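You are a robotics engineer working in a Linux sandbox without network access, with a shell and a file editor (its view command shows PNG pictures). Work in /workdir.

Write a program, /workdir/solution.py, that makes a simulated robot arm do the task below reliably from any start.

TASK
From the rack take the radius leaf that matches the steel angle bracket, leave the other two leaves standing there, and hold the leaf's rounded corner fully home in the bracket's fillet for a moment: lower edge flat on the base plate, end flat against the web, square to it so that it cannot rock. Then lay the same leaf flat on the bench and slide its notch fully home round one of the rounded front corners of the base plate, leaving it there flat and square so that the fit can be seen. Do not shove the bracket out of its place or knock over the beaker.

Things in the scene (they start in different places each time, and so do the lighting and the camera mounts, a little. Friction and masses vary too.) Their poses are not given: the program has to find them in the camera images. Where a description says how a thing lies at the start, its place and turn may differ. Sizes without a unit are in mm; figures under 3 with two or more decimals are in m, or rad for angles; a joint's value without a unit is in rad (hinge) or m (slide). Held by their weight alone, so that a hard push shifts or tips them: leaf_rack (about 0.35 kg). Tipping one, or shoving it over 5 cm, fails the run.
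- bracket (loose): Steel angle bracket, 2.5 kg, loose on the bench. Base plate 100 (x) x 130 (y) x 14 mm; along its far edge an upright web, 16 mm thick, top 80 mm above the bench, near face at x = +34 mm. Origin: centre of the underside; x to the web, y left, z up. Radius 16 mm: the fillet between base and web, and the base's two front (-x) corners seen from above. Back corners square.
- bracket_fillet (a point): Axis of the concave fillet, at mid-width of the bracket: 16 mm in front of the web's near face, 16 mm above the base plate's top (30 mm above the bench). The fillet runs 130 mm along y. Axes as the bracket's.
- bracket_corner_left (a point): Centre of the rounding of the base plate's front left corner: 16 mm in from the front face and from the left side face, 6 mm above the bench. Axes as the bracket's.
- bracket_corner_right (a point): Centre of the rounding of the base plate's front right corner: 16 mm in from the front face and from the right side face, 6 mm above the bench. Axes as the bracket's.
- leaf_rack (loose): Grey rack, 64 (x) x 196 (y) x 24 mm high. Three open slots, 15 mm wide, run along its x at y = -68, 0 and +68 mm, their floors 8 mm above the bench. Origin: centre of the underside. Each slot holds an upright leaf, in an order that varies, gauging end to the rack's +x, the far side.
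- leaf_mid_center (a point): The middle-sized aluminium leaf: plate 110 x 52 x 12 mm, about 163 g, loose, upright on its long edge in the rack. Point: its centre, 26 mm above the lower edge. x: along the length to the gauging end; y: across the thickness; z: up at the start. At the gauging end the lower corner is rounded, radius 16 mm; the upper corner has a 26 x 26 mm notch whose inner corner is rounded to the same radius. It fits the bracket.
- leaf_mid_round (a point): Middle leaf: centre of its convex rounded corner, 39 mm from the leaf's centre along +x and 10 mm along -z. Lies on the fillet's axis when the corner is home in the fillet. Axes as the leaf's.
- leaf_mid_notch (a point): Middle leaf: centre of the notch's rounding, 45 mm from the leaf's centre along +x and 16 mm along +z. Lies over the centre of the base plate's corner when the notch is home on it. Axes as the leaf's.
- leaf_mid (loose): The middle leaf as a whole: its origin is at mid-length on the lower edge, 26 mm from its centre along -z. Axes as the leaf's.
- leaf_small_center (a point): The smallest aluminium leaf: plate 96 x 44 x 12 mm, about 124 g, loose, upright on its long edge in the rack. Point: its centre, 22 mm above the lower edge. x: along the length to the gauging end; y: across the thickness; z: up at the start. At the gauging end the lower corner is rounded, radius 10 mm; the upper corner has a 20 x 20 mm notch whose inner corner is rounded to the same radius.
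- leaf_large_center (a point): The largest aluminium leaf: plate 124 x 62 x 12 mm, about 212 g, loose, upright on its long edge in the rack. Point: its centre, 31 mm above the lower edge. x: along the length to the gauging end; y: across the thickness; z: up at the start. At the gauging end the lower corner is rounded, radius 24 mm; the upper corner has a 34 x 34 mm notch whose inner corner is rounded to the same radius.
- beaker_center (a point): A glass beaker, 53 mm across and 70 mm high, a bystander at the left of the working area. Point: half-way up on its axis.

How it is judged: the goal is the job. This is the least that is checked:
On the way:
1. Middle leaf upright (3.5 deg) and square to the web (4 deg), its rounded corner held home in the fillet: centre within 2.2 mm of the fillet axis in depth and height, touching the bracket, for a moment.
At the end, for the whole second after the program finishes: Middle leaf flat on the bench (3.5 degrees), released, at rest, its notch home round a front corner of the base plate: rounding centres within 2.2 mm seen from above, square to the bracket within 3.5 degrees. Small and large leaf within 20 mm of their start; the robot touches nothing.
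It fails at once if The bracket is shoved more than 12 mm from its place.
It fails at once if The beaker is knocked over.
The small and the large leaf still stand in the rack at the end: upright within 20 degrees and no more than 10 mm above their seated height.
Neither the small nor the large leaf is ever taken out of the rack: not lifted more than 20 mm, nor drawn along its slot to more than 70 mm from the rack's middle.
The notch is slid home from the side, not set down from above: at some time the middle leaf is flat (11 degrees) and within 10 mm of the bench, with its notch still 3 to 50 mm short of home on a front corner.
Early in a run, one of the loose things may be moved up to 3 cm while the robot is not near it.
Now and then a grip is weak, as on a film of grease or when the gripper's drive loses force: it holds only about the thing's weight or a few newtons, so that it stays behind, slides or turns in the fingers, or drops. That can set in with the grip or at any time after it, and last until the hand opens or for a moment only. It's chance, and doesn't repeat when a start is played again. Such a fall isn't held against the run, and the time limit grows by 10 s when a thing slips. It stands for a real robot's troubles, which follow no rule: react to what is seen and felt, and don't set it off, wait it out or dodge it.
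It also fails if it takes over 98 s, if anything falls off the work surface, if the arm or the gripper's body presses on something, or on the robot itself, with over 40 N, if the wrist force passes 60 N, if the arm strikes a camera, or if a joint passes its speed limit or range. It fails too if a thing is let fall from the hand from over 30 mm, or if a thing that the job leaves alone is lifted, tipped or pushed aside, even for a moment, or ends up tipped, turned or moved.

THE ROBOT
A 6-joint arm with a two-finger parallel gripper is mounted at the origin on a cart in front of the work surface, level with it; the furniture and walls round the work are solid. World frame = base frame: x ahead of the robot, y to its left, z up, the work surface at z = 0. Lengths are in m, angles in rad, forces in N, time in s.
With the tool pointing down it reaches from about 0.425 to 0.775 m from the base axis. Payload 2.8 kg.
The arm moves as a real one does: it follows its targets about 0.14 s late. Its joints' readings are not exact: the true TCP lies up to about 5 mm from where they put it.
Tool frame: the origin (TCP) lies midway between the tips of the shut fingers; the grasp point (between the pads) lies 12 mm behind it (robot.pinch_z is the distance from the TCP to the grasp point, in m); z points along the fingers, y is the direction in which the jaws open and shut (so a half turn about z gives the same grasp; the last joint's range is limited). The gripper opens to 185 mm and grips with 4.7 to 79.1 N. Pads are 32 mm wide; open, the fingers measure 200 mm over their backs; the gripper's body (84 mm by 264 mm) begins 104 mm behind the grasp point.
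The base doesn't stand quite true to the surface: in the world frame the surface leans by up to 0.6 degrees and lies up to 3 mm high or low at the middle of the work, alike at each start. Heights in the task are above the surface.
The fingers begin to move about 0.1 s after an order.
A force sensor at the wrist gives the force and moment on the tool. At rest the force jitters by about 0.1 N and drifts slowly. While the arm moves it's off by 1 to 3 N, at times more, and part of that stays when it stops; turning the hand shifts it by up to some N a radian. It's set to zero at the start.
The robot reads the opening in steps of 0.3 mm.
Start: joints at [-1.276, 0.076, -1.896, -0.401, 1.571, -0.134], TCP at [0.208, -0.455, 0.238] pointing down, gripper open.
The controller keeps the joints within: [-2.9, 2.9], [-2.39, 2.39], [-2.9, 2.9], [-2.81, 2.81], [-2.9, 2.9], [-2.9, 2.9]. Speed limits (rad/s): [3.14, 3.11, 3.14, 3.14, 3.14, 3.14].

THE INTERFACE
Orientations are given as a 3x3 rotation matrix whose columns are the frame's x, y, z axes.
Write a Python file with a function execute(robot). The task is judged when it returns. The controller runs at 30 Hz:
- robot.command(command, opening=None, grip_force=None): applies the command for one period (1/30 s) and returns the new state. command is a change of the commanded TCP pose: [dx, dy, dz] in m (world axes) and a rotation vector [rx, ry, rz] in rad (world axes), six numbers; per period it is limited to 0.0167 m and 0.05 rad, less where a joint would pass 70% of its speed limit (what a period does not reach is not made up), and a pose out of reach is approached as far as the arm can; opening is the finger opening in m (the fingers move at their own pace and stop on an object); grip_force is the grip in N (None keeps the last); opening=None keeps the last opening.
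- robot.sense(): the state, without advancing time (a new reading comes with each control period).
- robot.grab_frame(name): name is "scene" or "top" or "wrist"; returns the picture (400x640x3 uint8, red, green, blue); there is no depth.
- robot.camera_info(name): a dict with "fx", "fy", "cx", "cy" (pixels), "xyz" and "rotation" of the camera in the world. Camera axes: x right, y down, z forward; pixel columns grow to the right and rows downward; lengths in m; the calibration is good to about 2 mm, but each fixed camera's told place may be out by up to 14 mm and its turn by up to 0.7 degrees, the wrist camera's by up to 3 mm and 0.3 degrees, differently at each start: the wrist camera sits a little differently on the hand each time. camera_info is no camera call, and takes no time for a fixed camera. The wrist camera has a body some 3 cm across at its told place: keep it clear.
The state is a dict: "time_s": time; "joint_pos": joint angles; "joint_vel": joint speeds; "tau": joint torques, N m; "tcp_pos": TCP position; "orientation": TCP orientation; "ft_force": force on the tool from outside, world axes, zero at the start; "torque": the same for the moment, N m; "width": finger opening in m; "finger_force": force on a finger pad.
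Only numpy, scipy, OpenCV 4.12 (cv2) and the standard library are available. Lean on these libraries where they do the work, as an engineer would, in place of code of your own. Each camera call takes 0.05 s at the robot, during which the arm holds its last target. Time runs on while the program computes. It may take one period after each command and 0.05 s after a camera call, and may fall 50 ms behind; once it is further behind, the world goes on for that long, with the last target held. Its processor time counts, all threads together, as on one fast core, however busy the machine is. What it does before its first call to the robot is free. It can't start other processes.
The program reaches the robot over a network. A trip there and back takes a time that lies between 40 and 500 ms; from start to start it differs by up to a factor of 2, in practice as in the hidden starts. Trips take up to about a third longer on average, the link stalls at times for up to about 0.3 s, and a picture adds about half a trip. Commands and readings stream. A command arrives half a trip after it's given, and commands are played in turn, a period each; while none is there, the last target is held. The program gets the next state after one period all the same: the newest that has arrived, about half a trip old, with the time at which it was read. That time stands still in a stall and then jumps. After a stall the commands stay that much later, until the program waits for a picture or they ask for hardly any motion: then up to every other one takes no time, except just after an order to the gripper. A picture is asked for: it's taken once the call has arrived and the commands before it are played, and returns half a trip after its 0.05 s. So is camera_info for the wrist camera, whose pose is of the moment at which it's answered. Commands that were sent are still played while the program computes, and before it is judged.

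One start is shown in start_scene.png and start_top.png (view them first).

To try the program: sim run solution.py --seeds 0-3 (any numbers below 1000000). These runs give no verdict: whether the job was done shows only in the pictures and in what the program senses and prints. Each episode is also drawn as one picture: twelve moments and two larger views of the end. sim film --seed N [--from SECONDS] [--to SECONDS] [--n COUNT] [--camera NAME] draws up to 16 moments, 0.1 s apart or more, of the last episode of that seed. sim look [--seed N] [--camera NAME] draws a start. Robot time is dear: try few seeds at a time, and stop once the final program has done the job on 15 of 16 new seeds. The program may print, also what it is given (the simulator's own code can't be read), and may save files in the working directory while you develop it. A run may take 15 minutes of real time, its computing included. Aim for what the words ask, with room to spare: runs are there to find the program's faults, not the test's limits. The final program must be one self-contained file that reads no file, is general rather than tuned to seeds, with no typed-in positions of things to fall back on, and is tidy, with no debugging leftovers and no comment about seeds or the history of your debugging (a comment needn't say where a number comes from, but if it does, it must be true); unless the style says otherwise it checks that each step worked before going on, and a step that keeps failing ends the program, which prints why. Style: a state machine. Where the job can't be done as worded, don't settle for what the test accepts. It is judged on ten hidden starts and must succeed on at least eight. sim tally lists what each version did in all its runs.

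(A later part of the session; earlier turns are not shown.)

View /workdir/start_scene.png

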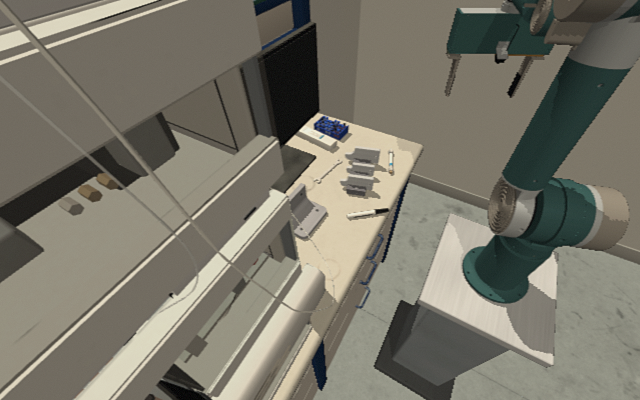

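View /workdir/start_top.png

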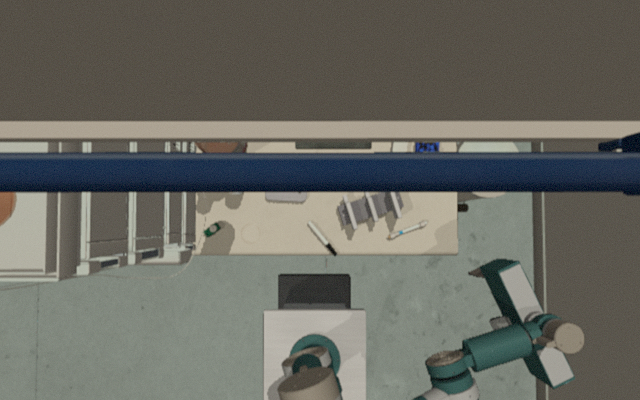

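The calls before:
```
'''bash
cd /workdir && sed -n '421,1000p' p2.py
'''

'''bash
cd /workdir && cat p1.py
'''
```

```text
        hang = max(-(points @ pose[2, :3]).min() for pose in (start, goal))
        way = self.way_to(start, goal)
        top = max(self.room.height_along(points, a, b) for a, b in zip([start, *way], way))
        height = max(top + hang + margin, goal[2, 3])
        self.arm.move(at_height(start, max(height, start[2, 3])), *(at_height(pose, height) for pose in way), goal)

    def slipped(self, view):
        """Measure the leaf in the fingers; say whether it has moved in them by more than can be allowed for."""
        expected = view.tool @ self.in_hand
        if expected[2, 2] > 0.7:
            sliding, turning, taken = (5 * MM, 0.3 * MM, 4 * MM, 0, 0, 0), (0, 0, 0, 0, 6 * DEG, 0), (1, 1, 0)
        else:
            sliding, turning, taken = (5 * MM, 1 * MM, 0.5 * MM, 0, 0, 0), (0, 0, 0, 0, 0, 6 * DEG), (1, 0, 1)

        def measure(angle, freedom):
            start = view.tool @ shift(z=-8 * MM) @ turn(y=angle * DEG) @ shift(z=8 * MM) @ self.in_hand
            return fit(LEAF, start, [view], freedom, [(BRACKET, self.bracket)], (10, 7, 5, 3, 2, 2))
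        held = view.hand.pop()
        slid, score = measure(0, sliding)
        turned, turned_score = best_of(measure(angle, np.add(sliding, turning)) for angle in range(-24, 25, 12))
        view.hand.append(held)
        angle = np.linalg.norm(difference(expected, turned)[3:])
        print("   in hand", (inv(expected) @ slid)[:3, 3] / MM, round(score, 2), "turned", round(angle / DEG, 1), round(turned_score, 2), round(self.arm.state["finger_force"], 1)) #DBG
        if score < 0.42 or (turned_score > score + 0.1 and angle > 4 * DEG):
            self.say("the leaf has moved in the fingers")
            return True
        # A slide along the line of sight is seen poorly; the next touch takes care of it.
        self.in_hand = self.in_hand @ shift(*((inv(expected) @ slid)[:3, 3] * taken))
        return False

    def touch_down(self, reach, overrun, threshold=1.2):
        """Lower the hand until it bears. Returns the pose of the touch (or None) and the force in free air."""
        zero = self.arm.force_at_rest()
        z0 = self.arm.target[2, 3] #DBG
        contact = self.arm.creep(-UP, reach, overrun, lambda force: force[2] - zero[2] > threshold)
        print("   touch down", None if contact is None else np.array([z0 - contact[2, 3], contact[2, 3]]) / MM, self.arm.state["ft_force"] - zero) #DBG
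        return contact, zero

    def push(self, direction, normals, reach, zero):
        """Slide the leaf until a face with one of the normals stops it, telling that from the drag on it."""
        def stopped(force):
            load = force - zero
            return any(-load @ n > 1.2 + 0.5 * np.linalg.norm(np.cross(load, n)) for n in normals)
        p0 = self.arm.target[:3, 3] #DBG
        c = self.arm.creep(direction, reach, 1.1 * MM, stopped) #DBG
        print("   push", None if c is None else (c[:3, 3] - p0) @ direction / MM, np.array([-(self.arm.state["ft_force"] - zero) @ n for n in [*normals, -UP]])) #DBG
        return c #DBG
        return self.arm.creep(direction, reach, 1.1 * MM, stopped)

    def take(self, width):
        """Shut the fingers on the leaf; say whether it is between them."""
        if self.arm.grip(width):
            self.in_hand, self.fallen = inv(self.arm.pose()) @ self.leaf, False
            return True
        self.say("the fingers have no firm hold of the leaf")
        self.arm.release(width + 16 * MM)
        self.arm.move(self.arm.target @ shift(z=-40 * MM), speed=0.2)
        return False

    def let_go(self, opening):
        """Open the fingers and draw them back along their length."""
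        self.leaf, self.in_hand = self.arm.pose() @ self.in_hand, None
        self.arm.release(opening)
        self.arm.move(self.arm.target @ shift(z=-40 * MM), speed=0.2)

    def fillet_pose(self):
        """The leaf home in the fillet, as near the bracket's middle as leaves room for the hand."""
        def cost(y):
            tool = self.bracket @ shift(-21 * MM, y, 40 * MM) @ UPRIGHT_GRASP
            hand = np.vstack([apply(tool @ shift(x), HAND_HULL) for x in (0, -20 * MM)])
            tail = apply(self.bracket, patch(-90, -55, y / MM - 8, y / MM + 8))
            return (self.room.hand_cost(hand) + 0.3 * self.room.floor_cost(tail, spare_bracket=True)
                    + reach_cost(tool[:3, 3]) + 2 * abs(y))
        return self.bracket @ shift(-21 * MM, min(np.arange(-50, 51, 10) * MM, key=cost), 40 * MM)

    def floor_under(self, leaf):
        """Height of what a leaf at this place rests on: its slot in the rack, the base plate or the bench."""
        x, y, _ = apply(inv(self.rack), leaf[:3, 3])
        if leaf[2, 2] > 0.7 and abs(x) < 45 * MM and abs(y) < 80 * MM:
            return self.rack[2, 3] + 8 * MM
        x, y, _ = apply(inv(self.bracket), leaf[:3, 3])
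        if abs(x) < 50 * MM and abs(y) < 65 * MM:
            return self.bracket[2, 3] + 14 * MM
        return self.level

    def spot_leaf(self, views, region, headings):
        """The pose of the loose leaf, or None. With more than one view it may also be propped on something."""
        region = region & ~within(self.leaves[0][1], 25 * MM) & ~within(self.leaves[2][1], 25 * MM)
        fits = find_loose_leaf(views, region, headings, self.floor_under, self.fixed_parts())
        if len(views) > 1:
            askew = [fit(LEAF, shift(z=6 * MM) @ pose @ turn(x=roll * DEG), views, PROPPED, self.fixed_parts(),
                         (10, 8, 6, 4, 3, 2, 2)) for pose, _ in fits[:3] for roll in (-14, 0, 14)]
            fits = sorted(fits + [(pose, score - 0.06) for pose, score in askew], key=lambda found: -found[1])
        print("   fits", [(np.round(p[:3, 3] / MM).tolist(), np.round(p[2, :3], 1).tolist(), round(heading(p) / DEG), round(s, 2)) for p, s in fits[:3]]) #DBG
        for pose, score in fits:
            if score > FOUND and any(looks_grey(view, pose) for view in views):
                return pose
        return None

    def next_for_leaf(self):
        """The state that takes up the leaf as it now rests."""
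        if self.leaf[2, 2] > np.cos(20 * DEG):
            return self.pick_upright
        if abs(self.leaf[2, 1]) < np.cos(35 * DEG):
            raise Failure("the leaf has come to rest on a slant at which it cannot be gripped")
        on_bench = abs(self.leaf[2, 1]) > np.cos(4 * DEG) and self.leaf[2, 3] < self.level + 9 * MM
        if on_bench and not self.fillet_checked and self.stand_up_plan(self.leaf)[0] < CROWDED:
            return self.stand_up
        fingers = apply(spot_of(self.leaf)[0] @ FLAT_GRASP, FINGERTIPS)
        if on_bench and self.room.depth_in_solid(fingers) <= 0:
            return self.pick_flat
        return self.pick_askew

    def best_corner(self, faces):
        print("    corners", [round(float(c.cost(self.room, self.bracket)), 2) for c in CORNERS]) #DBG
        return min((c for c in CORNERS if c.face in faces), key=lambda c: c.cost(self.room, self.bracket))

    # ---- the states of the job

    def survey(self):
        views = self.view_bench()
        # The fingers show how the camera really sits on the hand.
        errors = []
        for view in views:
            seen, score = fit(*view.hand[0], [view], (2 * MM,) * 3 + (0.1 * DEG, 0.1 * DEG, 0.2 * DEG),
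                              spans=(8, 6, 4, 3, 2, 2), hidden=False)
            if score > 0.6:
                errors.append(difference(np.eye(4), inv(view.tool) @ seen))
        if errors:
            self.mount = inv(displaced(np.eye(4), np.median(errors, axis=0))) @ self.mount
        for view in views:
            view.camera = view.tool @ self.mount
        self.bracket, bracket_score = find_bracket(views)
        self.rack, self.leaves, rack_score = find_rack(views)
        print("   ", self.bracket[:3, 3] / MM, round(heading(self.bracket) / DEG, 1), round(bracket_score, 2), self.rack[:3, 3] / MM, round(rack_score, 2), "trip", round(self.arm.trip(), 2)) #DBG
        if min(bracket_score, rack_score) < 0.4:
            self.say("the bracket or the rack was not seen clearly")
            return self.survey
        self.leaf = self.leaves[1][1]
        self.clutter = clutter_map(views, self.fixed_parts() + [self.leaves[1]])
        self.map_room()
        return self.inspect_rack

    def inspect_rack(self):
        """Look at the rack again from close by: it may have been moved."""
        self.arm.opening = 0.11
        self.travel(at_height(self.leaf @ shift(x=-20 * MM) @ UPRIGHT_GRASP, LOOK_HEIGHT))
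        rack, leaves, score = find_rack([self.look()], self.rack)
        print("   ", rack[:3, 3] / MM, round(score, 2), leaves[1][1][:3, 3] / MM) #DBG
        if score < 0.45:
            self.say("the middle leaf was not recognised in the rack")
            return self.survey
        moved = np.linalg.norm((leaves[1][1] - self.leaf)[:2, 3])
        self.rack, self.leaves, self.leaf = rack, leaves, leaves[1][1]
        self.map_room()
        return self.inspect_rack if moved > 10 * MM else self.pick_upright

    def pick_upright(self):
        arm = self.arm
        grasp = self.leaf @ UPRIGHT_GRASP
        arm.opening = 36 * MM
        self.travel(shift(z=45 * MM) @ grasp)
        arm.move(grasp, speed=0.15)
        if not self.take(12 * MM):
            return self.find_leaf
        arm.move(shift(z=24 * MM) @ arm.target, speed=0.1)
        return self.lay_down if self.fillet_checked else self.inspect_bracket

    def inspect_bracket(self):
        """Look at the bracket and its surroundings again: they may have been moved."""
        self.travel(kept_clear(self.fillet_pose() @ shift(-20 * MM, 0, 80 * MM) @ inv(self.in_hand)))
        view = self.look()
        if self.slipped(view):
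            return self.put_down
        bracket, score = find_bracket([view], self.bracket)
        print("   ", bracket[:3, 3] / MM, round(heading(bracket) / DEG, 1), round(score, 2)) #DBG
        if score < 0.42:
            bracket, score = find_bracket([view])
        if score < 0.42:
            self.say("the bracket was not recognised")
            return self.inspect_bracket
        self.bracket, self.level = bracket, bracket[2, 3]
        near_clutter = grown(self.clutter > 0.5, 32 * MM)
        self.clutter = np.maximum(self.clutter, 0.7 * near_clutter * clutter_map([view], self.fixed_parts()))
        self.map_room()
        return self.gauge_fillet

    def gauge_fillet(self):
        """Set the leaf on the base plate, slide it up to the web and hold it pressed into the fillet."""
        arm = self.arm
        seat = inv(self.bracket) @ self.fillet_pose()
        hover = self.bracket @ seat @ shift(-16 * MM, 0, 18 * MM) @ inv(self.in_hand)
        arm.move(at_height(hover, arm.target[2, 3]), hover, speed=0.2)
        view = self.look()
        if self.slipped(view):
            return self.put_down
        if not self.refit_bracket(view):
            return self.inspect_bracket
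        home = self.bracket @ seat
        forward = home[:3, 0]
        # In the light grip the leaf beds itself down flat, and it cannot press hard.
        arm.force = LIGHT
        above = home @ shift(-4 * MM, 0, 6 * MM) @ inv(self.in_hand)
        arm.move(shift(z=8 * MM) @ above, above, speed=0.04, blend=0)
        contact, zero = self.touch_down(13 * MM, 2.0 * MM, threshold=6.0)
        if contact is not None:
            arm.ease_to(contact, -UP, -0.2 * MM)
            contact = self.push(forward, [forward], 10 * MM, zero)
        if contact is not None:
            arm.ease_to(contact, forward, 1.0 * MM)
            arm.move(shift(*(0.3 * MM * forward - 0.9 * MM * UP)) @ arm.target, speed=0.005)
            view = self.look()
            load = arm.force_at_rest() - zero
            view.hand.pop()
            seen, score = fit(LEAF, home, [view], (3 * MM, 2 * MM, 0, 0, 0, 0), [(BRACKET, self.bracket)])
            short = (home - seen)[:3, 3] @ forward
            self.say(f"held in the fillet with {-load @ forward:.1f} N on the web and {load[2]:.1f} N on the plate")
            print("   short", short / MM, round(score, 2)) #DBG
            self.fillet_checked = min(-load @ forward, load[2]) > 0.7 and score > 0.38 and -3 * MM < short < 1.5 * MM
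        if not self.fillet_checked:
            self.say("the leaf is not seated in the fillet")
            self.let_go(36 * MM)
            return self.find_leaf
        self.in_hand = inv(arm.pose()) @ seen
        arm.move(shift(*(-5 * MM * forward + 3 * MM * UP)) @ arm.target, speed=0.05)
        arm.force = FIRM
        arm.move(shift(*(-10 * MM * forward + 10 * MM * UP)) @ arm.target)
        return self.lay_down

    def lay_down(self):
        """Stand the leaf on one long edge, lean it on the lower finger and let that finger lower it."""
        arm = self.arm
        corner = self.best_corner((1, -1))
        face = corner.face
        cost, site = best_site(self.room, patch(-58, 58, *sorted((face * 18, -face * 76)), spacing=10),
                               [tipped(np.eye(4), face, TIP_ANGLE) @ UPRIGHT_GRASP],
                               self.bracket @ corner.start @ shift(y=face * 32 * MM))
        print("   site", np.round(site[:3, 3] / MM), heading(site) / DEG, round(cost, 2)) #DBG
        leaning = tipped(at_height(site, self.level), face, TIP_ANGLE) @ inv(self.in_hand)
        self.travel(shift(z=25 * MM) @ leaning)
        arm.force = LIGHT
        arm.move(shift(z=7 * MM) @ leaning, speed=0.05)
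        contact, _ = self.touch_down(13 * MM, 2.0 * MM)
        if contact is not None:
            arm.ease_to(contact, -UP, 0)
        # The leaf pivots where the plane of the lower pad meets the bench.
        tip = arm.target @ shift(y=face * 6 * MM)
        length = (tip[2, 3] - self.level) / np.cos(TIP_ANGLE)
        pivot = shift(*apply(tip, (0, 0, length))) @ turn(z=heading(site))
        self.leaf = pivot @ shift(-UPRIGHT_GRASP[0, 3], -face * 26 * MM) @ flat(face)
        arm.held_width = self.in_hand = None
        # The lower fingertip's distance from the pivot and its height, the hand's lean, and the opening.
        first = np.array([length * np.sin(TIP_ANGLE), length * np.cos(TIP_ANGLE), TIP_ANGLE, 12 * MM])
        last = np.array([56 * MM, 7 * MM, 12 * DEG, 70 * MM])
        for share in np.linspace(0, 1, 55)[1:]:
            out, up, lean, arm.opening = first + (last - first) * share ** 2 * (3 - 2 * share)
            tool = pivot @ shift(0, -face * out, up) @ turn(x=face * lean) @ shift(y=face * arm.opening / 2) @ DOWN
            arm.step(difference(arm.target, tool))
        arm.force = FIRM
        arm.move(shift(z=25 * MM) @ arm.target)
        return self.find_leaf

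    def find_leaf(self):
        """Measure the leaf where it is expected, and go on from how it rests."""
        arm, expected = self.arm, self.leaf
        arm.opening = 0.08
        above = kept_clear(shift(*expected[:3, 3]) @ turn(z=heading(expected)) @ shift(x=-25 * MM) @ DOWN)
        top = self.room.height_along(patch(-17, 17, -50, 50), above, above)
        self.travel(at_height(above, np.clip(max(top + 20 * MM, expected[2, 3] + 65 * MM), 0, LOOK_HEIGHT)))
        leaf = self.spot_leaf([self.look()], within(expected, 45 * MM), headings_round(heading(expected), 24))
        if leaf is None:
            self.say("the leaf is not where it was expected")
            return self.search_for_leaf
        self.leaf = leaf
        # One view does not tell whether a leaf that has fallen lies flat.
        return self.search_for_leaf if self.fallen and leaf[2, 2] < 0.7 else self.next_for_leaf()

    def pick_flat(self):
        """Grip the lying leaf across its width, after feeling for the bench with the fingertips."""
        arm = self.arm
        grasp = spot_of(self.leaf)[0] @ FLAT_GRASP
        arm.opening = FLAT_OPENING
        self.travel(shift(z=25 * MM) @ grasp)
        arm.move(shift(z=0.5 * MM) @ grasp, speed=0.08)
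        contact, _ = self.touch_down(10 * MM, 0.8 * MM)
        if contact is None:
            self.say("the bench was not felt")
            return self.find_leaf
        self.level = contact[2, 3]
        self.leaf = at_height(self.leaf, self.level + 6 * MM)
        arm.move(at_height(grasp, self.level + FLAT_GRASP[2, 3]))
        if not self.take(52 * MM):
            return self.find_leaf
        return self.slide_home if self.fillet_checked else self.put_down

    def slide_home(self):
        """Set the leaf on the bench short of the corner and slide it in until both faces of the notch bear."""
        arm = self.arm
        _, face = spot_of(arm.pose() @ self.in_hand)
        self.corner = self.best_corner((face,))

        def tool_at(spot, height):
            return shift(z=height) @ self.bracket @ spot @ flat(face) @ inv(self.in_hand)
        if np.linalg.norm((arm.target - tool_at(self.corner.start, 0))[:2, 3]) < 25 * MM:
            arm.move(at_height(tool_at(self.corner.start, 0), arm.target[2, 3] + 3 * MM), tool_at(self.corner.start, 18 * MM))
        else:
            self.travel(tool_at(self.corner.start, 18 * MM))
        view = self.look()
        if self.slipped(view):
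            return self.put_down
        if not self.refit_bracket(view):
            raise Failure("the bracket's corner is not where it was seen")
        arm.force = LIGHT
        arm.move(tool_at(self.corner.start, 12 * MM), tool_at(self.corner.start, 3 * MM), speed=0.04, blend=0)
        contact, zero = self.touch_down(9 * MM, 1.1 * MM, threshold=2.0)
        if contact is not None:
            arm.ease_to(contact, -UP, -0.4 * MM)
        home = self.bracket @ self.corner.spot @ flat(face)
        normals = [home[:3, 0], home[:3, 2]]
        diagonal = sum(normals) / np.sqrt(2)
        arm.move(shift(*((self.corner.run_in - 1.5 * MM) * sum(normals))) @ arm.target, speed=0.015)
        contact = self.push(diagonal, normals, 7 * MM, zero)
        if contact is not None:
            arm.ease_to(contact, diagonal, 0.5 * MM)
        load = arm.force_at_rest() - zero
        print("   load", np.array([-load @ n for n in [*normals, -UP]])) #DBG
        slack = max(normals, key=lambda normal: load @ normal)
        if contact is not None and -load @ slack < 1.0 + 0.3 * np.linalg.norm(np.cross(load, slack)):
            self.push(slack, [slack], 3.5 * MM, zero)
        self.let_go(FLAT_OPENING)
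        return self.check_fit

    def check_fit(self):
        view = self.look()
        view.hand.append((LEAF, self.leaf))
        found = self.refit_bracket(view, merged=True)
        view.hand.pop()
        spot, face = spot_of(self.leaf)
        self.leaf, score = fit(LEAF, at_height(spot, self.bracket[2, 3]) @ flat(face), [view], LYING,
                               [(BRACKET, self.bracket)], (10, 7, 5, 3, 2, 2), merged=True)
        if not found or score < 0.48:
            self.say("the fit could not be seen")
            return self.find_leaf
        gap, skew = self.corner.error(self.bracket, self.leaf)
        print("   score", round(score, 2)) #DBG
        self.say(f"the notch is {gap / MM:.1f} mm from home and {skew / DEG:.1f} degrees out of square")
        if gap < 1.4 * MM and skew < 1.7 * DEG:
            return None
        if self.arm.state["time_s"] > LATEST_RETRY:
            raise Failure("the fit is not close and there is no time to redo it")
        self.level = self.bracket[2, 3]
        return self.pick_flat

    # ---- the states that recover from a slip

    def put_down(self):
        """The leaf is held askew or was picked from an awkward place: set it on a free part of the bench."""
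        arm = self.arm
        held = arm.pose() @ self.in_hand
        if held[2, 2] > 0.7:
            rest, opening = shift(z=26 * MM), 36 * MM
            floor, tools = patch(-65, 65, -30, 30, spacing=10), [rest @ UPRIGHT_GRASP]
        else:
            face = spot_of(held)[1]
            rest, opening = flat(face), FLAT_OPENING
            floor, tools = patch(-75, 75, -42, 42, spacing=10), [FLAT_GRASP]
            if not self.fillet_checked:
                tools.append(rest @ end_grasp(face, 30 * DEG, face))
        _, site = best_site(self.room, floor, tools, held)
        leaf = at_height(site, self.level) @ rest
        place = leaf @ inv(self.in_hand)
        self.travel(shift(z=35 * MM) @ place, margin=35 * MM)
        arm.force = LIGHT
        arm.move(shift(z=3 * MM) @ place, speed=0.04)
        self.touch_down(4 * MM, 1.5 * MM, threshold=2.0)
        self.let_go(opening)
        self.leaf = leaf
        return self.find_leaf

    def search_for_leaf(self):
        """Look at a lost or fallen leaf from two sides; if it is not near, look over the whole bench."""
        arm = self.arm
        arm.move(at_height(arm.target, max(arm.target[2, 3], LOOK_HEIGHT)))
        arm.opening = 0.185
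        views = []
        for x, y in ((-50 * MM, 45 * MM), (0, -75 * MM)):
            place = shift(max(self.leaf[0, 3] + x, 0.40), self.leaf[1, 3] + y, 0.14) @ DOWN
            self.travel(kept_clear(place))
            views.append(self.look())
        self.refit_bracket(views[0])
        headings = np.arange(-180, 180, 4) * DEG
        leaf = self.spot_leaf(views, within(self.leaf, 0.16), headings)
        if leaf is not None:
            self.leaf = leaf
            return self.next_for_leaf()
        leaf = self.spot_leaf(self.view_bench(), OPEN_BENCH, headings)
        if leaf is None:
            raise Failure("the leaf cannot be found")
        self.leaf = leaf
        return self.search_for_leaf

    def pick_askew(self):
        """Grip a leaf that lies on or against something, wherever along it both fingers find room."""
        arm = self.arm
        base = self.leaf @ inv(flat(spot_of(self.leaf)[1]))
        grasps = [base @ shift(x * MM, 0, z * MM) @ DOWN for z in (4, 7) for x in (-8, 5, -22, 18, -36, 32)]

        def free(tool):
            tips = apply(tool, FINGERTIPS)
            return (self.room.depth_in_solid(tips) <= 0 and tips[:, 2].min() > self.level - 2 * MM
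                    and self.room.hand_cost(apply(tool, HAND_HULL)) < CROWDED)
        grasp = min(filter(free, grasps), default=None,
                    key=lambda tool: round(self.room.floor_cost(apply(tool, FINGERTIPS), spare_bracket=True), 0))
        if grasp is None:
            raise Failure("there is no room for the fingers beside the fallen leaf")
        arm.opening = FLAT_OPENING
        self.travel(shift(z=50 * MM) @ grasp)
        arm.move(shift(z=15 * MM) @ grasp, speed=0.1)
        contact, _ = self.touch_down(15 * MM, 1.0 * MM)
        if contact is not None:
            arm.ease_to(contact, -UP, -1 * MM)
        if not self.take(52 * MM):
            return self.search_for_leaf
        return self.put_down

    def stand_up_plan(self, leaf):
        """The cost, the end grasp and the site for standing up the lying leaf."""
        spot, face = spot_of(leaf)
        fingers = apply(spot, np.vstack([patch(x, x + 16, -25, 25) for x in (-72, 56)]))
        best = np.inf, None, None
        for lean, side in itertools.product((45 * DEG, 30 * DEG, 60 * DEG), (face, -face)):
            grasp = end_grasp(face, lean, side)
            cost = (self.room.floor_cost(fingers) + self.room.hand_cost(apply(leaf @ grasp, HAND_HULL))
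                    + arm_cost(leaf @ grasp))
            if cost < min(best[0] - 0.2, CROWDED):
                more, site = best_site(self.room, patch(-75, 75, -35, 35, spacing=10), [shift(z=26 * MM) @ grasp], spot, 45)
                best = min(best, (cost + more, grasp, site), key=lambda plan: plan[0])
        print("   stand up", best[0]) #DBG
        return best

    def stand_up(self):
        """Pinch the fallen leaf by its ends with the hand leaning one way, and set it on edge leaning the other."""
        arm = self.arm
        _, grasp, site = self.stand_up_plan(self.leaf)
        tool = self.leaf @ grasp
        arm.opening = 124 * MM
        self.travel(shift(z=80 * MM) @ tool)
        arm.move(shift(z=2 * MM) @ tool, speed=0.15)
        contact, _ = self.touch_down(10 * MM, 0.8 * MM)
        if contact is None:
            self.say("the bench was not felt")
            return self.find_leaf
        self.leaf = shift(z=contact[2, 3] + 2 * MM - tool[2, 3]) @ self.leaf
        arm.move(self.leaf @ grasp)
        if not self.take(110 * MM):
            return self.find_leaf
        tool = at_height(site, self.leaf[2, 3] + 20 * MM) @ inv(self.in_hand)
        self.travel(shift(z=25 * MM) @ tool, margin=50 * MM)
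        arm.move(shift(z=4 * MM) @ tool, speed=0.08)
        contact, _ = self.touch_down(10 * MM, 0.8 * MM)
        if contact is not None:
            arm.ease_to(contact, -UP, 0)
        self.let_go(124 * MM)
        arm.move(shift(z=50 * MM) @ arm.target)
        return self.find_leaf


def execute(robot):
    try:
        Job(robot).run()
    except Failure as failure:
        print(f"Giving up: {failure}.")
```

```text
"""Check a steel angle bracket with the radius leaf that matches it.

A state machine (class Job) takes the middle leaf from the rack, holds its round corner in the
bracket's fillet, lays it down and slides its notch round a front corner of the base plate.
Things are found by fitting their known edges to wrist-camera pictures; the fits are closed by touch.
Units are m, rad, N and s. A pose is a 4x4 matrix in the world frame.
"""
import itertools

import cv2
import numpy as np
from scipy import fft, ndimage
from scipy.spatial import cKDTree
from scipy.spatial.transform import Rotation

MM = 1e-3
DEG = np.pi / 180
UP = np.array([0.0, 0.0, 1.0])


# ---------------------------------------------------------------- poses

def shift(x=0.0, y=0.0, z=0.0):
    pose = np.eye(4)
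    pose[:3, 3] = x, y, z
    return pose


def turn(x=0.0, y=0.0, z=0.0):
    """Rotation by a rotation vector."""
    pose = np.eye(4)
    pose[:3, :3] = Rotation.from_rotvec([x, y, z]).as_matrix()
    return pose


def make_pose(position, rotation):
    pose = shift(*position)
    pose[:3, :3] = rotation
    return pose


def apply(pose, points):
    return np.asarray(points) @ pose[:3, :3].T + pose[:3, 3]


def heading(pose):
    return np.arctan2(pose[1, 0], pose[0, 0])


def difference(start, end):
    """Translation and rotation vector, in world axes, from one pose to another."""
    return np.r_[end[:3, 3] - start[:3, 3], Rotation.from_matrix(end[:3, :3] @ start[:3, :3].T).as_rotvec()]


def displaced(pose, step):
    return make_pose(pose[:3, 3] + step[:3], Rotation.from_rotvec(step[3:]).as_matrix() @ pose[:3, :3])


inv = np.linalg.inv
DOWN = turn(x=np.pi)


# ---------------------------------------------------------------- shapes

class Shape:
    """Samples along a solid's edges, and boxes that fill it (for hiding what lies behind).

    A row of `edges` holds a point, the tangent and the normals of the two faces that meet there.
    """

    def __init__(self, edges, boxes, bevel=0.0):
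        """`boxes` are in mm, and so is `bevel`: how far inside the sharp edge its picture lies."""
        self.edges = edges.copy()
        self.edges[:, 0] -= bevel * MM * (edges[:, 2] + edges[:, 3])
        self.boxes = np.array(boxes, float).reshape(-1, 2, 3) * MM

    def corners(self):
        """The eight corners of each box."""
        pick = np.array(list(itertools.product((0, 1), repeat=3)))
        return self.boxes[:, pick, np.arange(3)]

    def top_edges(self, pose):
        """Points and tangents of the edges round the faces that look up in this pose."""
        turned = self.edges @ pose[:3, :3].T
        keep = turned[:, 2:, 2].max(axis=1) > 0.999
        return turned[keep, 0] + pose[:3, 3], turned[keep, 1]


def arc(cx, cy, radius, start, end):
    angles = np.linspace(start, end, int(abs(end - start) * DEG * radius / 4) + 3) * DEG
    return [(cx + radius * np.cos(a), cy + radius * np.sin(a)) for a in angles]


def prism(outline, low, high, axes, spacing=4.0):
    """Edges of an anticlockwise outline (mm) drawn out from low to high along the last of `axes`."""
    points = np.array(outline, float)
    sides = np.roll(points, -1, axis=0) - points
    lengths = np.linalg.norm(sides, axis=1)
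    along = sides / lengths[:, None]
    outward = along[:, ::-1] * (1, -1)

    def stations(length):
        count = max(1, round(length / spacing))
        return (np.arange(count) + 0.5) * length / count

    rows = []
    for i, point in enumerate(points):
        for s in stations(lengths[i]):
            for level, side in ((low, -1), (high, 1)):
                rows.append([(*(point + s * along[i]), level), (*along[i], 0), (*outward[i], 0), (0, 0, side)])
        if along[i] @ along[i - 1] < 0.7:
            for s in stations(high - low):
                rows.append([(*point, low + s), (0, 0, 1), (*outward[i], 0), (*outward[i - 1], 0)])
    edges = np.array(rows)[:, :, [axes.index(a) for a in "xyz"]]
    edges[:, 0] *= MM
    return edges


def leaf_shape(length, height, radius, notch):
    """A leaf about its centre."""
    x, z = length / 2, height / 2
    outline = ([(-x, -z)] + arc(x - radius, radius - z, radius, -90, 0) + [(x, z - notch)]
               + arc(x - notch + radius, z - notch + radius, radius, 270, 180) + [(x - notch, z), (-x, z)])
    cut = 0.3 * radius
    return Shape(prism(outline, -6, 6, "xzy", 3.0),
                 [(-x, -6, -z, x - notch, 6, z), (0, -6, cut - z, x - cut, 6, z - notch)], bevel=0.55)


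def bracket_shape():
    base = prism([(50, -65), (50, 65)] + arc(-34, 49, 16, 90, 180) + arc(-34, -49, 16, 180, 270), 0, 14, "xyz")
    web = prism([(50, 14), (50, 80), (34, 80)] + arc(18, 30, 16, 0, -90), -65, 65, "xzy")
    under_web = (base[:, 0, 0] > 18 * MM) & (base[:, 0, 2] > 13.9 * MM)
    return Shape(np.vstack([base[~under_web], web[web[:, 0, 2] > 14.01 * MM]]),
                 [(-34, -65, 0, 50, 65, 14), (-50, -49, 0, 0, 49, 14), (-45, -60, 0, 0, 60, 14),
                  (34, -65, 0, 50, 65, 80)], bevel=0.2)


def rack_shape():
    outline = [(-98, 0), (98, 0), (98, 24)]
    for y in (68, 0, -68):
        outline += [(y + 7.5, 24), (y + 7.5, 8), (y - 7.5, 8), (y - 7.5, 24)]
    blocks = [(-32, a, 0, 32, b, 24) for a, b in ((-98, -75.5), (-60.5, -7.5), (7.5, 60.5), (75.5, 98))]
    return Shape(prism(outline + [(-98, 24)], -32, 32, "yzx"), blocks + [(-32, -98, 0, 32, 98, 8)], bevel=0.4)


def finger_shape(opening):
    """Both fingers in the tool frame. The edges are those of the black pads that stand out in a wrist picture."""
    half = opening / 2 / MM
    pad = prism([(-14.85, -66.5), (14.85, -66.5), (14.85, -2), (-14.85, -2)], 0.2 - half, half - 0.2, "xzy", 2.0)
    pad[:, 3] *= -1
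    outlined = (pad[:, 1, 1] == 0) & (pad[:, 0, 0] < 14 * MM) & (pad[:, 0, 2] > -66 * MM)
    boxes = []
    for z0, z1, thickness in ((-30, 1, 11), (-65, -30, 14), (-100, -65, 18), (-116, -96, 80)):
        boxes += [(-18, half - 1, z0, 18, half + thickness, z1), (-18, -half - thickness, z0, 18, 1 - half, z1)]
    return Shape(pad[outlined], boxes)


BRACKET = bracket_shape()
RACK = rack_shape()
SLOTS = (-68 * MM, 0.0, 68 * MM)
LEAF = leaf_shape(110, 52, 16, 26)
LEAVES = ((leaf_shape(96, 44, 10, 20), 30 * MM), (LEAF, 34 * MM), (leaf_shape(124, 62, 24, 34), 39 * MM))


# ---------------------------------------------------------------- vision

HAND_ROW = 328      # the gripper's body fills the wrist picture below this row


class View:
    """A wrist picture and the poses of the moment at which it was taken."""

    def __init__(self, rgb, lens, tool, mount, opening):
        lab = cv2.cvtColor(rgb.astype(np.float32) / 255, cv2.COLOR_RGB2LAB)
        self.colour = lab * np.float32([2.55, 2, 2])
        self.lens = lens
        self.tool = tool
        self.camera = tool @ mount
        self.hand = [(finger_shape(opening), tool)]     # the fingers, and what they hold

    def project(self, points):
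        """Pixels and depths of world points."""
        p = (points - self.camera[:3, 3]) @ self.camera[:3, :3] @ self.lens.T
        return p[:, :2] / p[:, 2:], p[:, 2]

    def sees(self, edges, solids):
        """Which world edge samples face the camera, lie in the picture and are hidden by no solid."""
        eye = self.camera[:3, 3]
        uv, depth = self.project(edges[:, 0])
        seen = (np.einsum("nkj,nj->nk", edges[:, 2:], eye - edges[:, 0]).max(axis=1) > 0) & (depth > 0)
        seen &= np.all((uv > 4) & (uv < (self.colour.shape[1] - 5, HAND_ROW)), axis=1)
        for shape, pose in solids:
            origin = apply(inv(pose), eye)
            rays = (apply(inv(pose), edges[seen, 0]) - origin)[:, None] + 1e-12
            a = (shape.boxes[:, 0] + 0.9 * MM - origin) / rays
            b = (shape.boxes[:, 1] - 0.9 * MM - origin) / rays
            enter, leave = np.minimum(a, b).max(axis=2), np.maximum(a, b).min(axis=2)
            seen[seen] = ~((enter < leave) & (enter < 1)).any(axis=1)
        return seen

    def find_edges(self, uv, normal, span, merged):
        """Offset along the normal to the likeliest colour edge within `span` pixels, and its strength (0..1).

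        `merged` takes the two flanks of a bevel's thin dark line for one edge: truer, but less discerning.
        """
        steps = np.arange(-span - 4, span + 5)
        line = uv[:, None] + steps[:, None] * normal[:, None]
        side = (normal[:, ::-1] * (1, -1))[:, None]
        profile = sum(cv2.remap(self.colour, (line + k * side).astype(np.float32), None, cv2.INTER_LINEAR,
                                borderMode=cv2.BORDER_REPLICATE) for k in (-2, -1, 0, 1, 2)) / 5
        slope = np.linalg.norm(profile[:, 2:] - profile[:, :-2], axis=2)
        slope = ndimage.convolve1d(slope, (0.2, 0.35, 0.45, 0.35, 0.2) if merged else (1,), axis=1)[:, 2:-2]
        left, mid, right = slope[:, :-2], slope[:, 1:-1], slope[:, 2:]
        strength = np.where((mid >= left) & (mid > right), mid ** 2 / (mid ** 2 + 7.0 ** 2), 0)
        best = np.arange(len(uv)), np.argmax(strength * np.exp(-(steps[4:-4] / span) ** 2), axis=1)
        fraction = 0.5 * (right - left)[best] / np.maximum((2 * mid - left - right)[best], 1e-3)
        return best[1] - span + np.clip(fraction, -0.5, 0.5), strength[best]

    def plan_view(self, height, hidden_by=()):
        """The picture laid on the map grid at a given height, and the mask of what it shows there."""
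        mask = np.zeros(self.colour.shape[:2], np.uint8)
        mask[2:HAND_ROW, 2:-2] = 1
        for shape, pose in (*self.hand, *hidden_by):
            for corners in shape.corners():
                hull = cv2.convexHull(self.project(apply(pose, corners))[0].round().astype(np.int32))
                cv2.fillConvexPoly(mask, hull, 0)
        plane = np.array([[0, CELL, GRID_ORIGIN[0]], [CELL, 0, GRID_ORIGIN[1]], [0, 0, height]])
        warp = self.lens @ self.camera[:3, :3].T @ (plane - np.outer(self.camera[:3, 3], UP))
        picture = cv2.warpPerspective(cv2.GaussianBlur(self.colour, (0, 0), 0.8), warp, GRID[::-1],
                                      flags=cv2.WARP_INVERSE_MAP | cv2.INTER_LINEAR, borderMode=cv2.BORDER_REPLICATE)
        mask = cv2.warpPerspective(mask, warp, GRID[::-1], flags=cv2.WARP_INVERSE_MAP | cv2.INTER_NEAREST)
        return picture, cv2.erode(mask, np.ones((3, 3), np.uint8)) > 0


def fit(shape, pose, views, freedom, others=(), spans=(6, 4, 3, 2, 2), hidden=True, merged=False):
    """Fit a shape's edges to the pictures.

    `freedom` is how far the pose may be out, along and about the shape's own axes.
    Returns the pose and the share of the visible edge length that was found in the pictures.
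    """
    freedom = np.asarray(freedom, float)
    moved = np.zeros(6)
    placed = shape.edges @ pose[:3, :3].T
    placed[:, 0] += pose[:3, 3]
    visible = [shape.edges[v.sees(placed, [(shape, pose), *v.hand, *others] if hidden else [])] for v in views]
    if sum(map(len, visible)) < 20:
        return pose, 0.0
    for span in spans:
        rows, offsets, strengths = [], [], []
        for view, edges in zip(views, visible):
            if not len(edges):
                continue
            uv, depth = view.project(apply(pose, edges[:, 0]))
            tangent = view.project(apply(pose, edges[:, 0] + MM * edges[:, 1]))[0] - uv
            length = np.linalg.norm(tangent, axis=1) + 1e-9
            normal = tangent[:, ::-1] * (1, -1) / length[:, None]
            offset, strength = view.find_edges(uv, normal, span, merged)
            push = np.c_[normal, -(normal * uv).sum(axis=1)] @ view.lens / depth[:, None]
            push = push @ view.camera[:3, :3].T @ pose[:3, :3]
            keep = length * depth > 0.25 * MM * view.lens[0, 0]
            rows.append(np.c_[push, np.cross(edges[:, 0], push)][keep])
            offsets.append(offset[keep])
            strengths.append(strength[keep])
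        jacobian, offset, strength = np.vstack(rows) * freedom, np.concatenate(offsets), np.concatenate(strengths)
        step = np.zeros(6)
        for _ in range(4):
            weight = 0.3 * strength / (1 + ((offset - jacobian @ step) / (0.4 * span)) ** 2) ** 2
            step = np.linalg.solve(jacobian.T @ (weight[:, None] * jacobian) + np.eye(6),
                                   jacobian.T @ (weight * offset) - moved)
        moved += step
        pose = pose @ shift(*(step * freedom)[:3]) @ turn(*(step * freedom)[3:])
    return pose, float(np.mean(strength * np.exp(-0.5 * (offset - jacobian @ step) ** 2)))


CELL = 2.5 * MM
GRID = (176, 384)                   # rows along x, columns along y
GRID_ORIGIN = np.array([0.28, -0.52])
GRID_XY = GRID_ORIGIN + CELL * np.moveaxis(np.indices(GRID), 0, -1)


def edge_field(views, height):
    """Edges on a level plane, averaged over the views, as strength * exp(2i * direction of the normal)."""
    total, count = np.zeros(GRID, np.complex64), np.zeros(GRID, np.float32)
    for view in views:
        picture, mask = view.plan_view(height)
        gradient = cv2.Sobel(picture, -1, 0, 1, scale=0.25) + 1j * cv2.Sobel(picture, -1, 1, 0, scale=0.25)
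        field = (gradient ** 2).sum(axis=2)
        total += mask * field / (np.abs(field) + 12.0 ** 2)
        count += mask
    return total / np.maximum(count, min(2, len(views)))


def within(pose, reach):
    return np.linalg.norm(GRID_XY - pose[:2, 3], axis=2) < reach


def wall_gap(points):
    """Distance, seen from above, to the cell's tall fixtures.

    They are the instrument at the left with its jutting front cover, the monitor and the big jar.
    """
    x, y = points[..., 0], points[..., 1]
    cover = np.maximum(0.337 - y, np.abs(x - 0.338) - 0.025)
    return np.minimum.reduce([0.362 - y, cover, 0.715 - x, np.hypot(x - 0.690, y - 0.290) - 0.080])


def fixture_gap(points):
    """The same, with the low fixtures too: the things along the back of the bench and the small bottle."""
    x, y = points[..., 0], points[..., 1]
    return np.minimum.reduce([wall_gap(points), 0.655 - x, np.hypot(x - 0.585, y - 0.320) - 0.030])


def edge_gap(points):
    """Distance to the bench's front and right edges."""
    return np.minimum(points[..., 0] - 0.335, points[..., 1] + 0.450)


OPEN_BENCH = (edge_gap(GRID_XY) > 0) & (fixture_gap(GRID_XY) > 0)


def search(views, parts, headings, region, count=4):
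    """Likeliest places on the bench of an arrangement of (shape, pose) parts, from its top edges."""
    points, tangents = map(np.vstack, zip(*(shape.top_edges(pose) for shape, pose in parts)))
    levels = np.round(points[:, 2], 4)
    fields = {z: fft.fft2(edge_field(views, z)) for z in np.unique(levels) if np.sum(levels == z) > 30}
    best, best_heading = np.full(GRID, -np.inf), np.zeros(GRID)
    for angle in headings:
        spin = np.exp(1j * angle)
        cells = (points[:, 0] + 1j * points[:, 1]) * spin / CELL
        direction = -((tangents[:, 0] + 1j * tangents[:, 1]) * spin) ** 2
        spectrum = 0
        for z, field in fields.items():
            template, on = np.zeros(GRID, np.complex64), levels == z
            np.add.at(template, (cells[on].real.round().astype(int), cells[on].imag.round().astype(int)), direction[on])
            spectrum = spectrum + field * fft.fft2(template).conj()
        score = fft.ifft2(spectrum).real
        best_heading[score > best] = angle
        best = np.maximum(best, score)
    best[~(region & OPEN_BENCH)] = -np.inf
    peaks = np.argwhere((best == ndimage.maximum_filter(best, 5)) & np.isfinite(best))
    peaks = sorted(map(tuple, peaks), key=lambda cell: -best[cell])[:count]
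    return [shift(*GRID_XY[cell]) @ turn(z=best_heading[cell]) for cell in peaks]


# How far a pose may be out, along and about the thing's own axes.
ON_BENCH = (8 * MM, 8 * MM, 3 * MM, 0, 0, 4 * DEG)
IN_SLOT = (6 * MM, 1.5 * MM, 0.5 * MM, 0, 0, 1 * DEG)
STANDING = (8 * MM, 8 * MM, 0.3 * MM, 0, 0, 4 * DEG)
LYING = (8 * MM, 0.3 * MM, 8 * MM, 0, 4 * DEG, 0)
PROPPED = (8 * MM, 8 * MM, 8 * MM, 10 * DEG, 5 * DEG, 10 * DEG)


FOUND = 0.52        # the share of its edges that must be seen for the leaf to count as found


def best_of(fits):
    return max(fits, key=lambda found: found[1], default=(None, 0.0))


def flat(face):
    """Pose of the middle leaf lying at the origin with its y axis up (face 1) or down (face -1)."""
    return shift(z=6 * MM) @ turn(x=face * np.pi / 2)


def headings_round(centre, half_range):
    return centre + np.arange(-half_range, half_range + 0.1, 3) * DEG


def find_bracket(views, near=None):
    headings = headings_round(0, 75) if near is None else headings_round(heading(near), 21)
    starts = search(views, [(BRACKET, np.eye(4))], headings, OPEN_BENCH if near is None else within(near, 45 * MM))
    return best_of(fit(BRACKET, start, views, ON_BENCH) for start in starts)


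def find_rack(views, near=None):
    """The rack's pose, the (shape, pose) of its leaves from small to large, and a score for rack and middle leaf."""
    seats = [[(shape, shift(0, y, z)) for y in SLOTS] for shape, z in LEAVES]
    headings = headings_round(0, 60) if near is None else headings_round(heading(near), 21)
    starts = search(views, [(RACK, np.eye(4))] + sum(seats, []), headings, OPEN_BENCH if near is None else within(near, 45 * MM), count=3)
    rack, _ = best_of(fit(RACK, start, views, ON_BENCH, [(s, start @ seat) for s, seat in seats[1]]) for start in starts)
    trials = [[fit(shape, rack @ seat, views, IN_SLOT, [(RACK, rack)], (5, 3, 2)) for shape, seat in row]
              for row in seats]
    order = max(itertools.permutations(range(3)), key=lambda o: sum(row[k][1] for row, k in zip(trials, o)))
    leaves = [(shape, row[k][0]) for (shape, _), row, k in zip(LEAVES, trials, order)]
    rack, score = fit(RACK, rack, views, ON_BENCH, leaves, (2, 2))
    small, middle, large = (row[order[1]][1] for row in trials)
    return rack, leaves, min(score, middle) if middle > max(small, large) + 0.08 else 0.0


def looks_grey(view, leaf):
    """Whether the leaf's upper face is less yellow than the bench, as aluminium is and a shadow is not."""
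    inside = np.array([(x, 0, z) for x in range(-45, 25, 5) for z in (-10, 0, 10)]) * MM
    inside[:, 2] = 26 * MM if leaf[2, 2] > 0.7 else inside[:, 2]
    uv = view.project(apply(leaf, inside))[0].round().astype(int)
    uv = uv[np.all((uv >= 0) & (uv < (view.colour.shape[1], HAND_ROW)), axis=1)]
    picture, mask = view.plan_view(0)
    return len(uv) > 0 and (np.median(view.colour[uv[:, 1], uv[:, 0], 2])
                            < 0.85 * np.median(picture[mask & OPEN_BENCH, 2]))


def find_loose_leaf(views, region, headings, floor_under, others):
    """Fits, best first, of the middle leaf standing or lying on the surface whose height is floor_under(pose)."""
    fits = []
    for rest, freedom in ((shift(z=26 * MM), STANDING), (flat(1), LYING), (flat(-1), LYING)):
        for start in search(views, [(LEAF, shift(z=4 * MM) @ rest)], headings, region, count=5):
            fits.append(fit(LEAF, shift(z=floor_under(start @ rest)) @ start @ rest, views, freedom, others))
    return sorted(fits, key=lambda found: -found[1])


def oddness(view, known):
    """Per map cell, the contrast of small things whose colour is not that of the bench, lit or in shadow."""
    picture, mask = view.plan_view(2 * MM, known)
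    mask = ndimage.binary_erosion(mask) & OPEN_BENCH
    picture = picture[tuple(ndimage.distance_transform_edt(~mask, return_distances=False, return_indices=True))]
    disc = cv2.getStructuringElement(cv2.MORPH_ELLIPSE, (15, 15))
    thin = np.linalg.norm(np.maximum(cv2.morphologyEx(picture, cv2.MORPH_TOPHAT, disc),
                                     cv2.morphologyEx(picture, cv2.MORPH_BLACKHAT, disc)), axis=2)
    bench_colours = picture[mask & (thin < 12)][::10]
    odd, suspect = np.zeros(GRID, np.float32), mask & (thin > 5)
    if len(bench_colours) < 100:
        return np.full(GRID, np.inf)
    odd[suspect] = np.minimum(thin[suspect], 1.5 * cKDTree(bench_colours).query(picture[suspect], [12])[0][:, 0])
    odd = cv2.medianBlur(odd, 3) * np.clip(200 / cv2.blur(picture[..., 0] + 1, (9, 9)), 1, 2)
    return np.where(mask, cv2.dilate(odd, np.ones((3, 3), np.uint8)), np.inf)


def clutter_map(views, known):
    """How strongly (0..1) each map cell looks like a small thing on the bench, in all views that show it."""
    contrast = np.min([oddness(view, known) for view in views], axis=0)
    clutter = np.where(np.isfinite(contrast), np.clip((contrast - 5) / 10, 0, 1), 0)
    blobs, count = ndimage.label(ndimage.binary_dilation(clutter > 0.1))
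    sizes = np.r_[0, ndimage.sum(clutter, blobs, np.arange(1, count + 1))]
    return clutter * (sizes[blobs] > 30)
```

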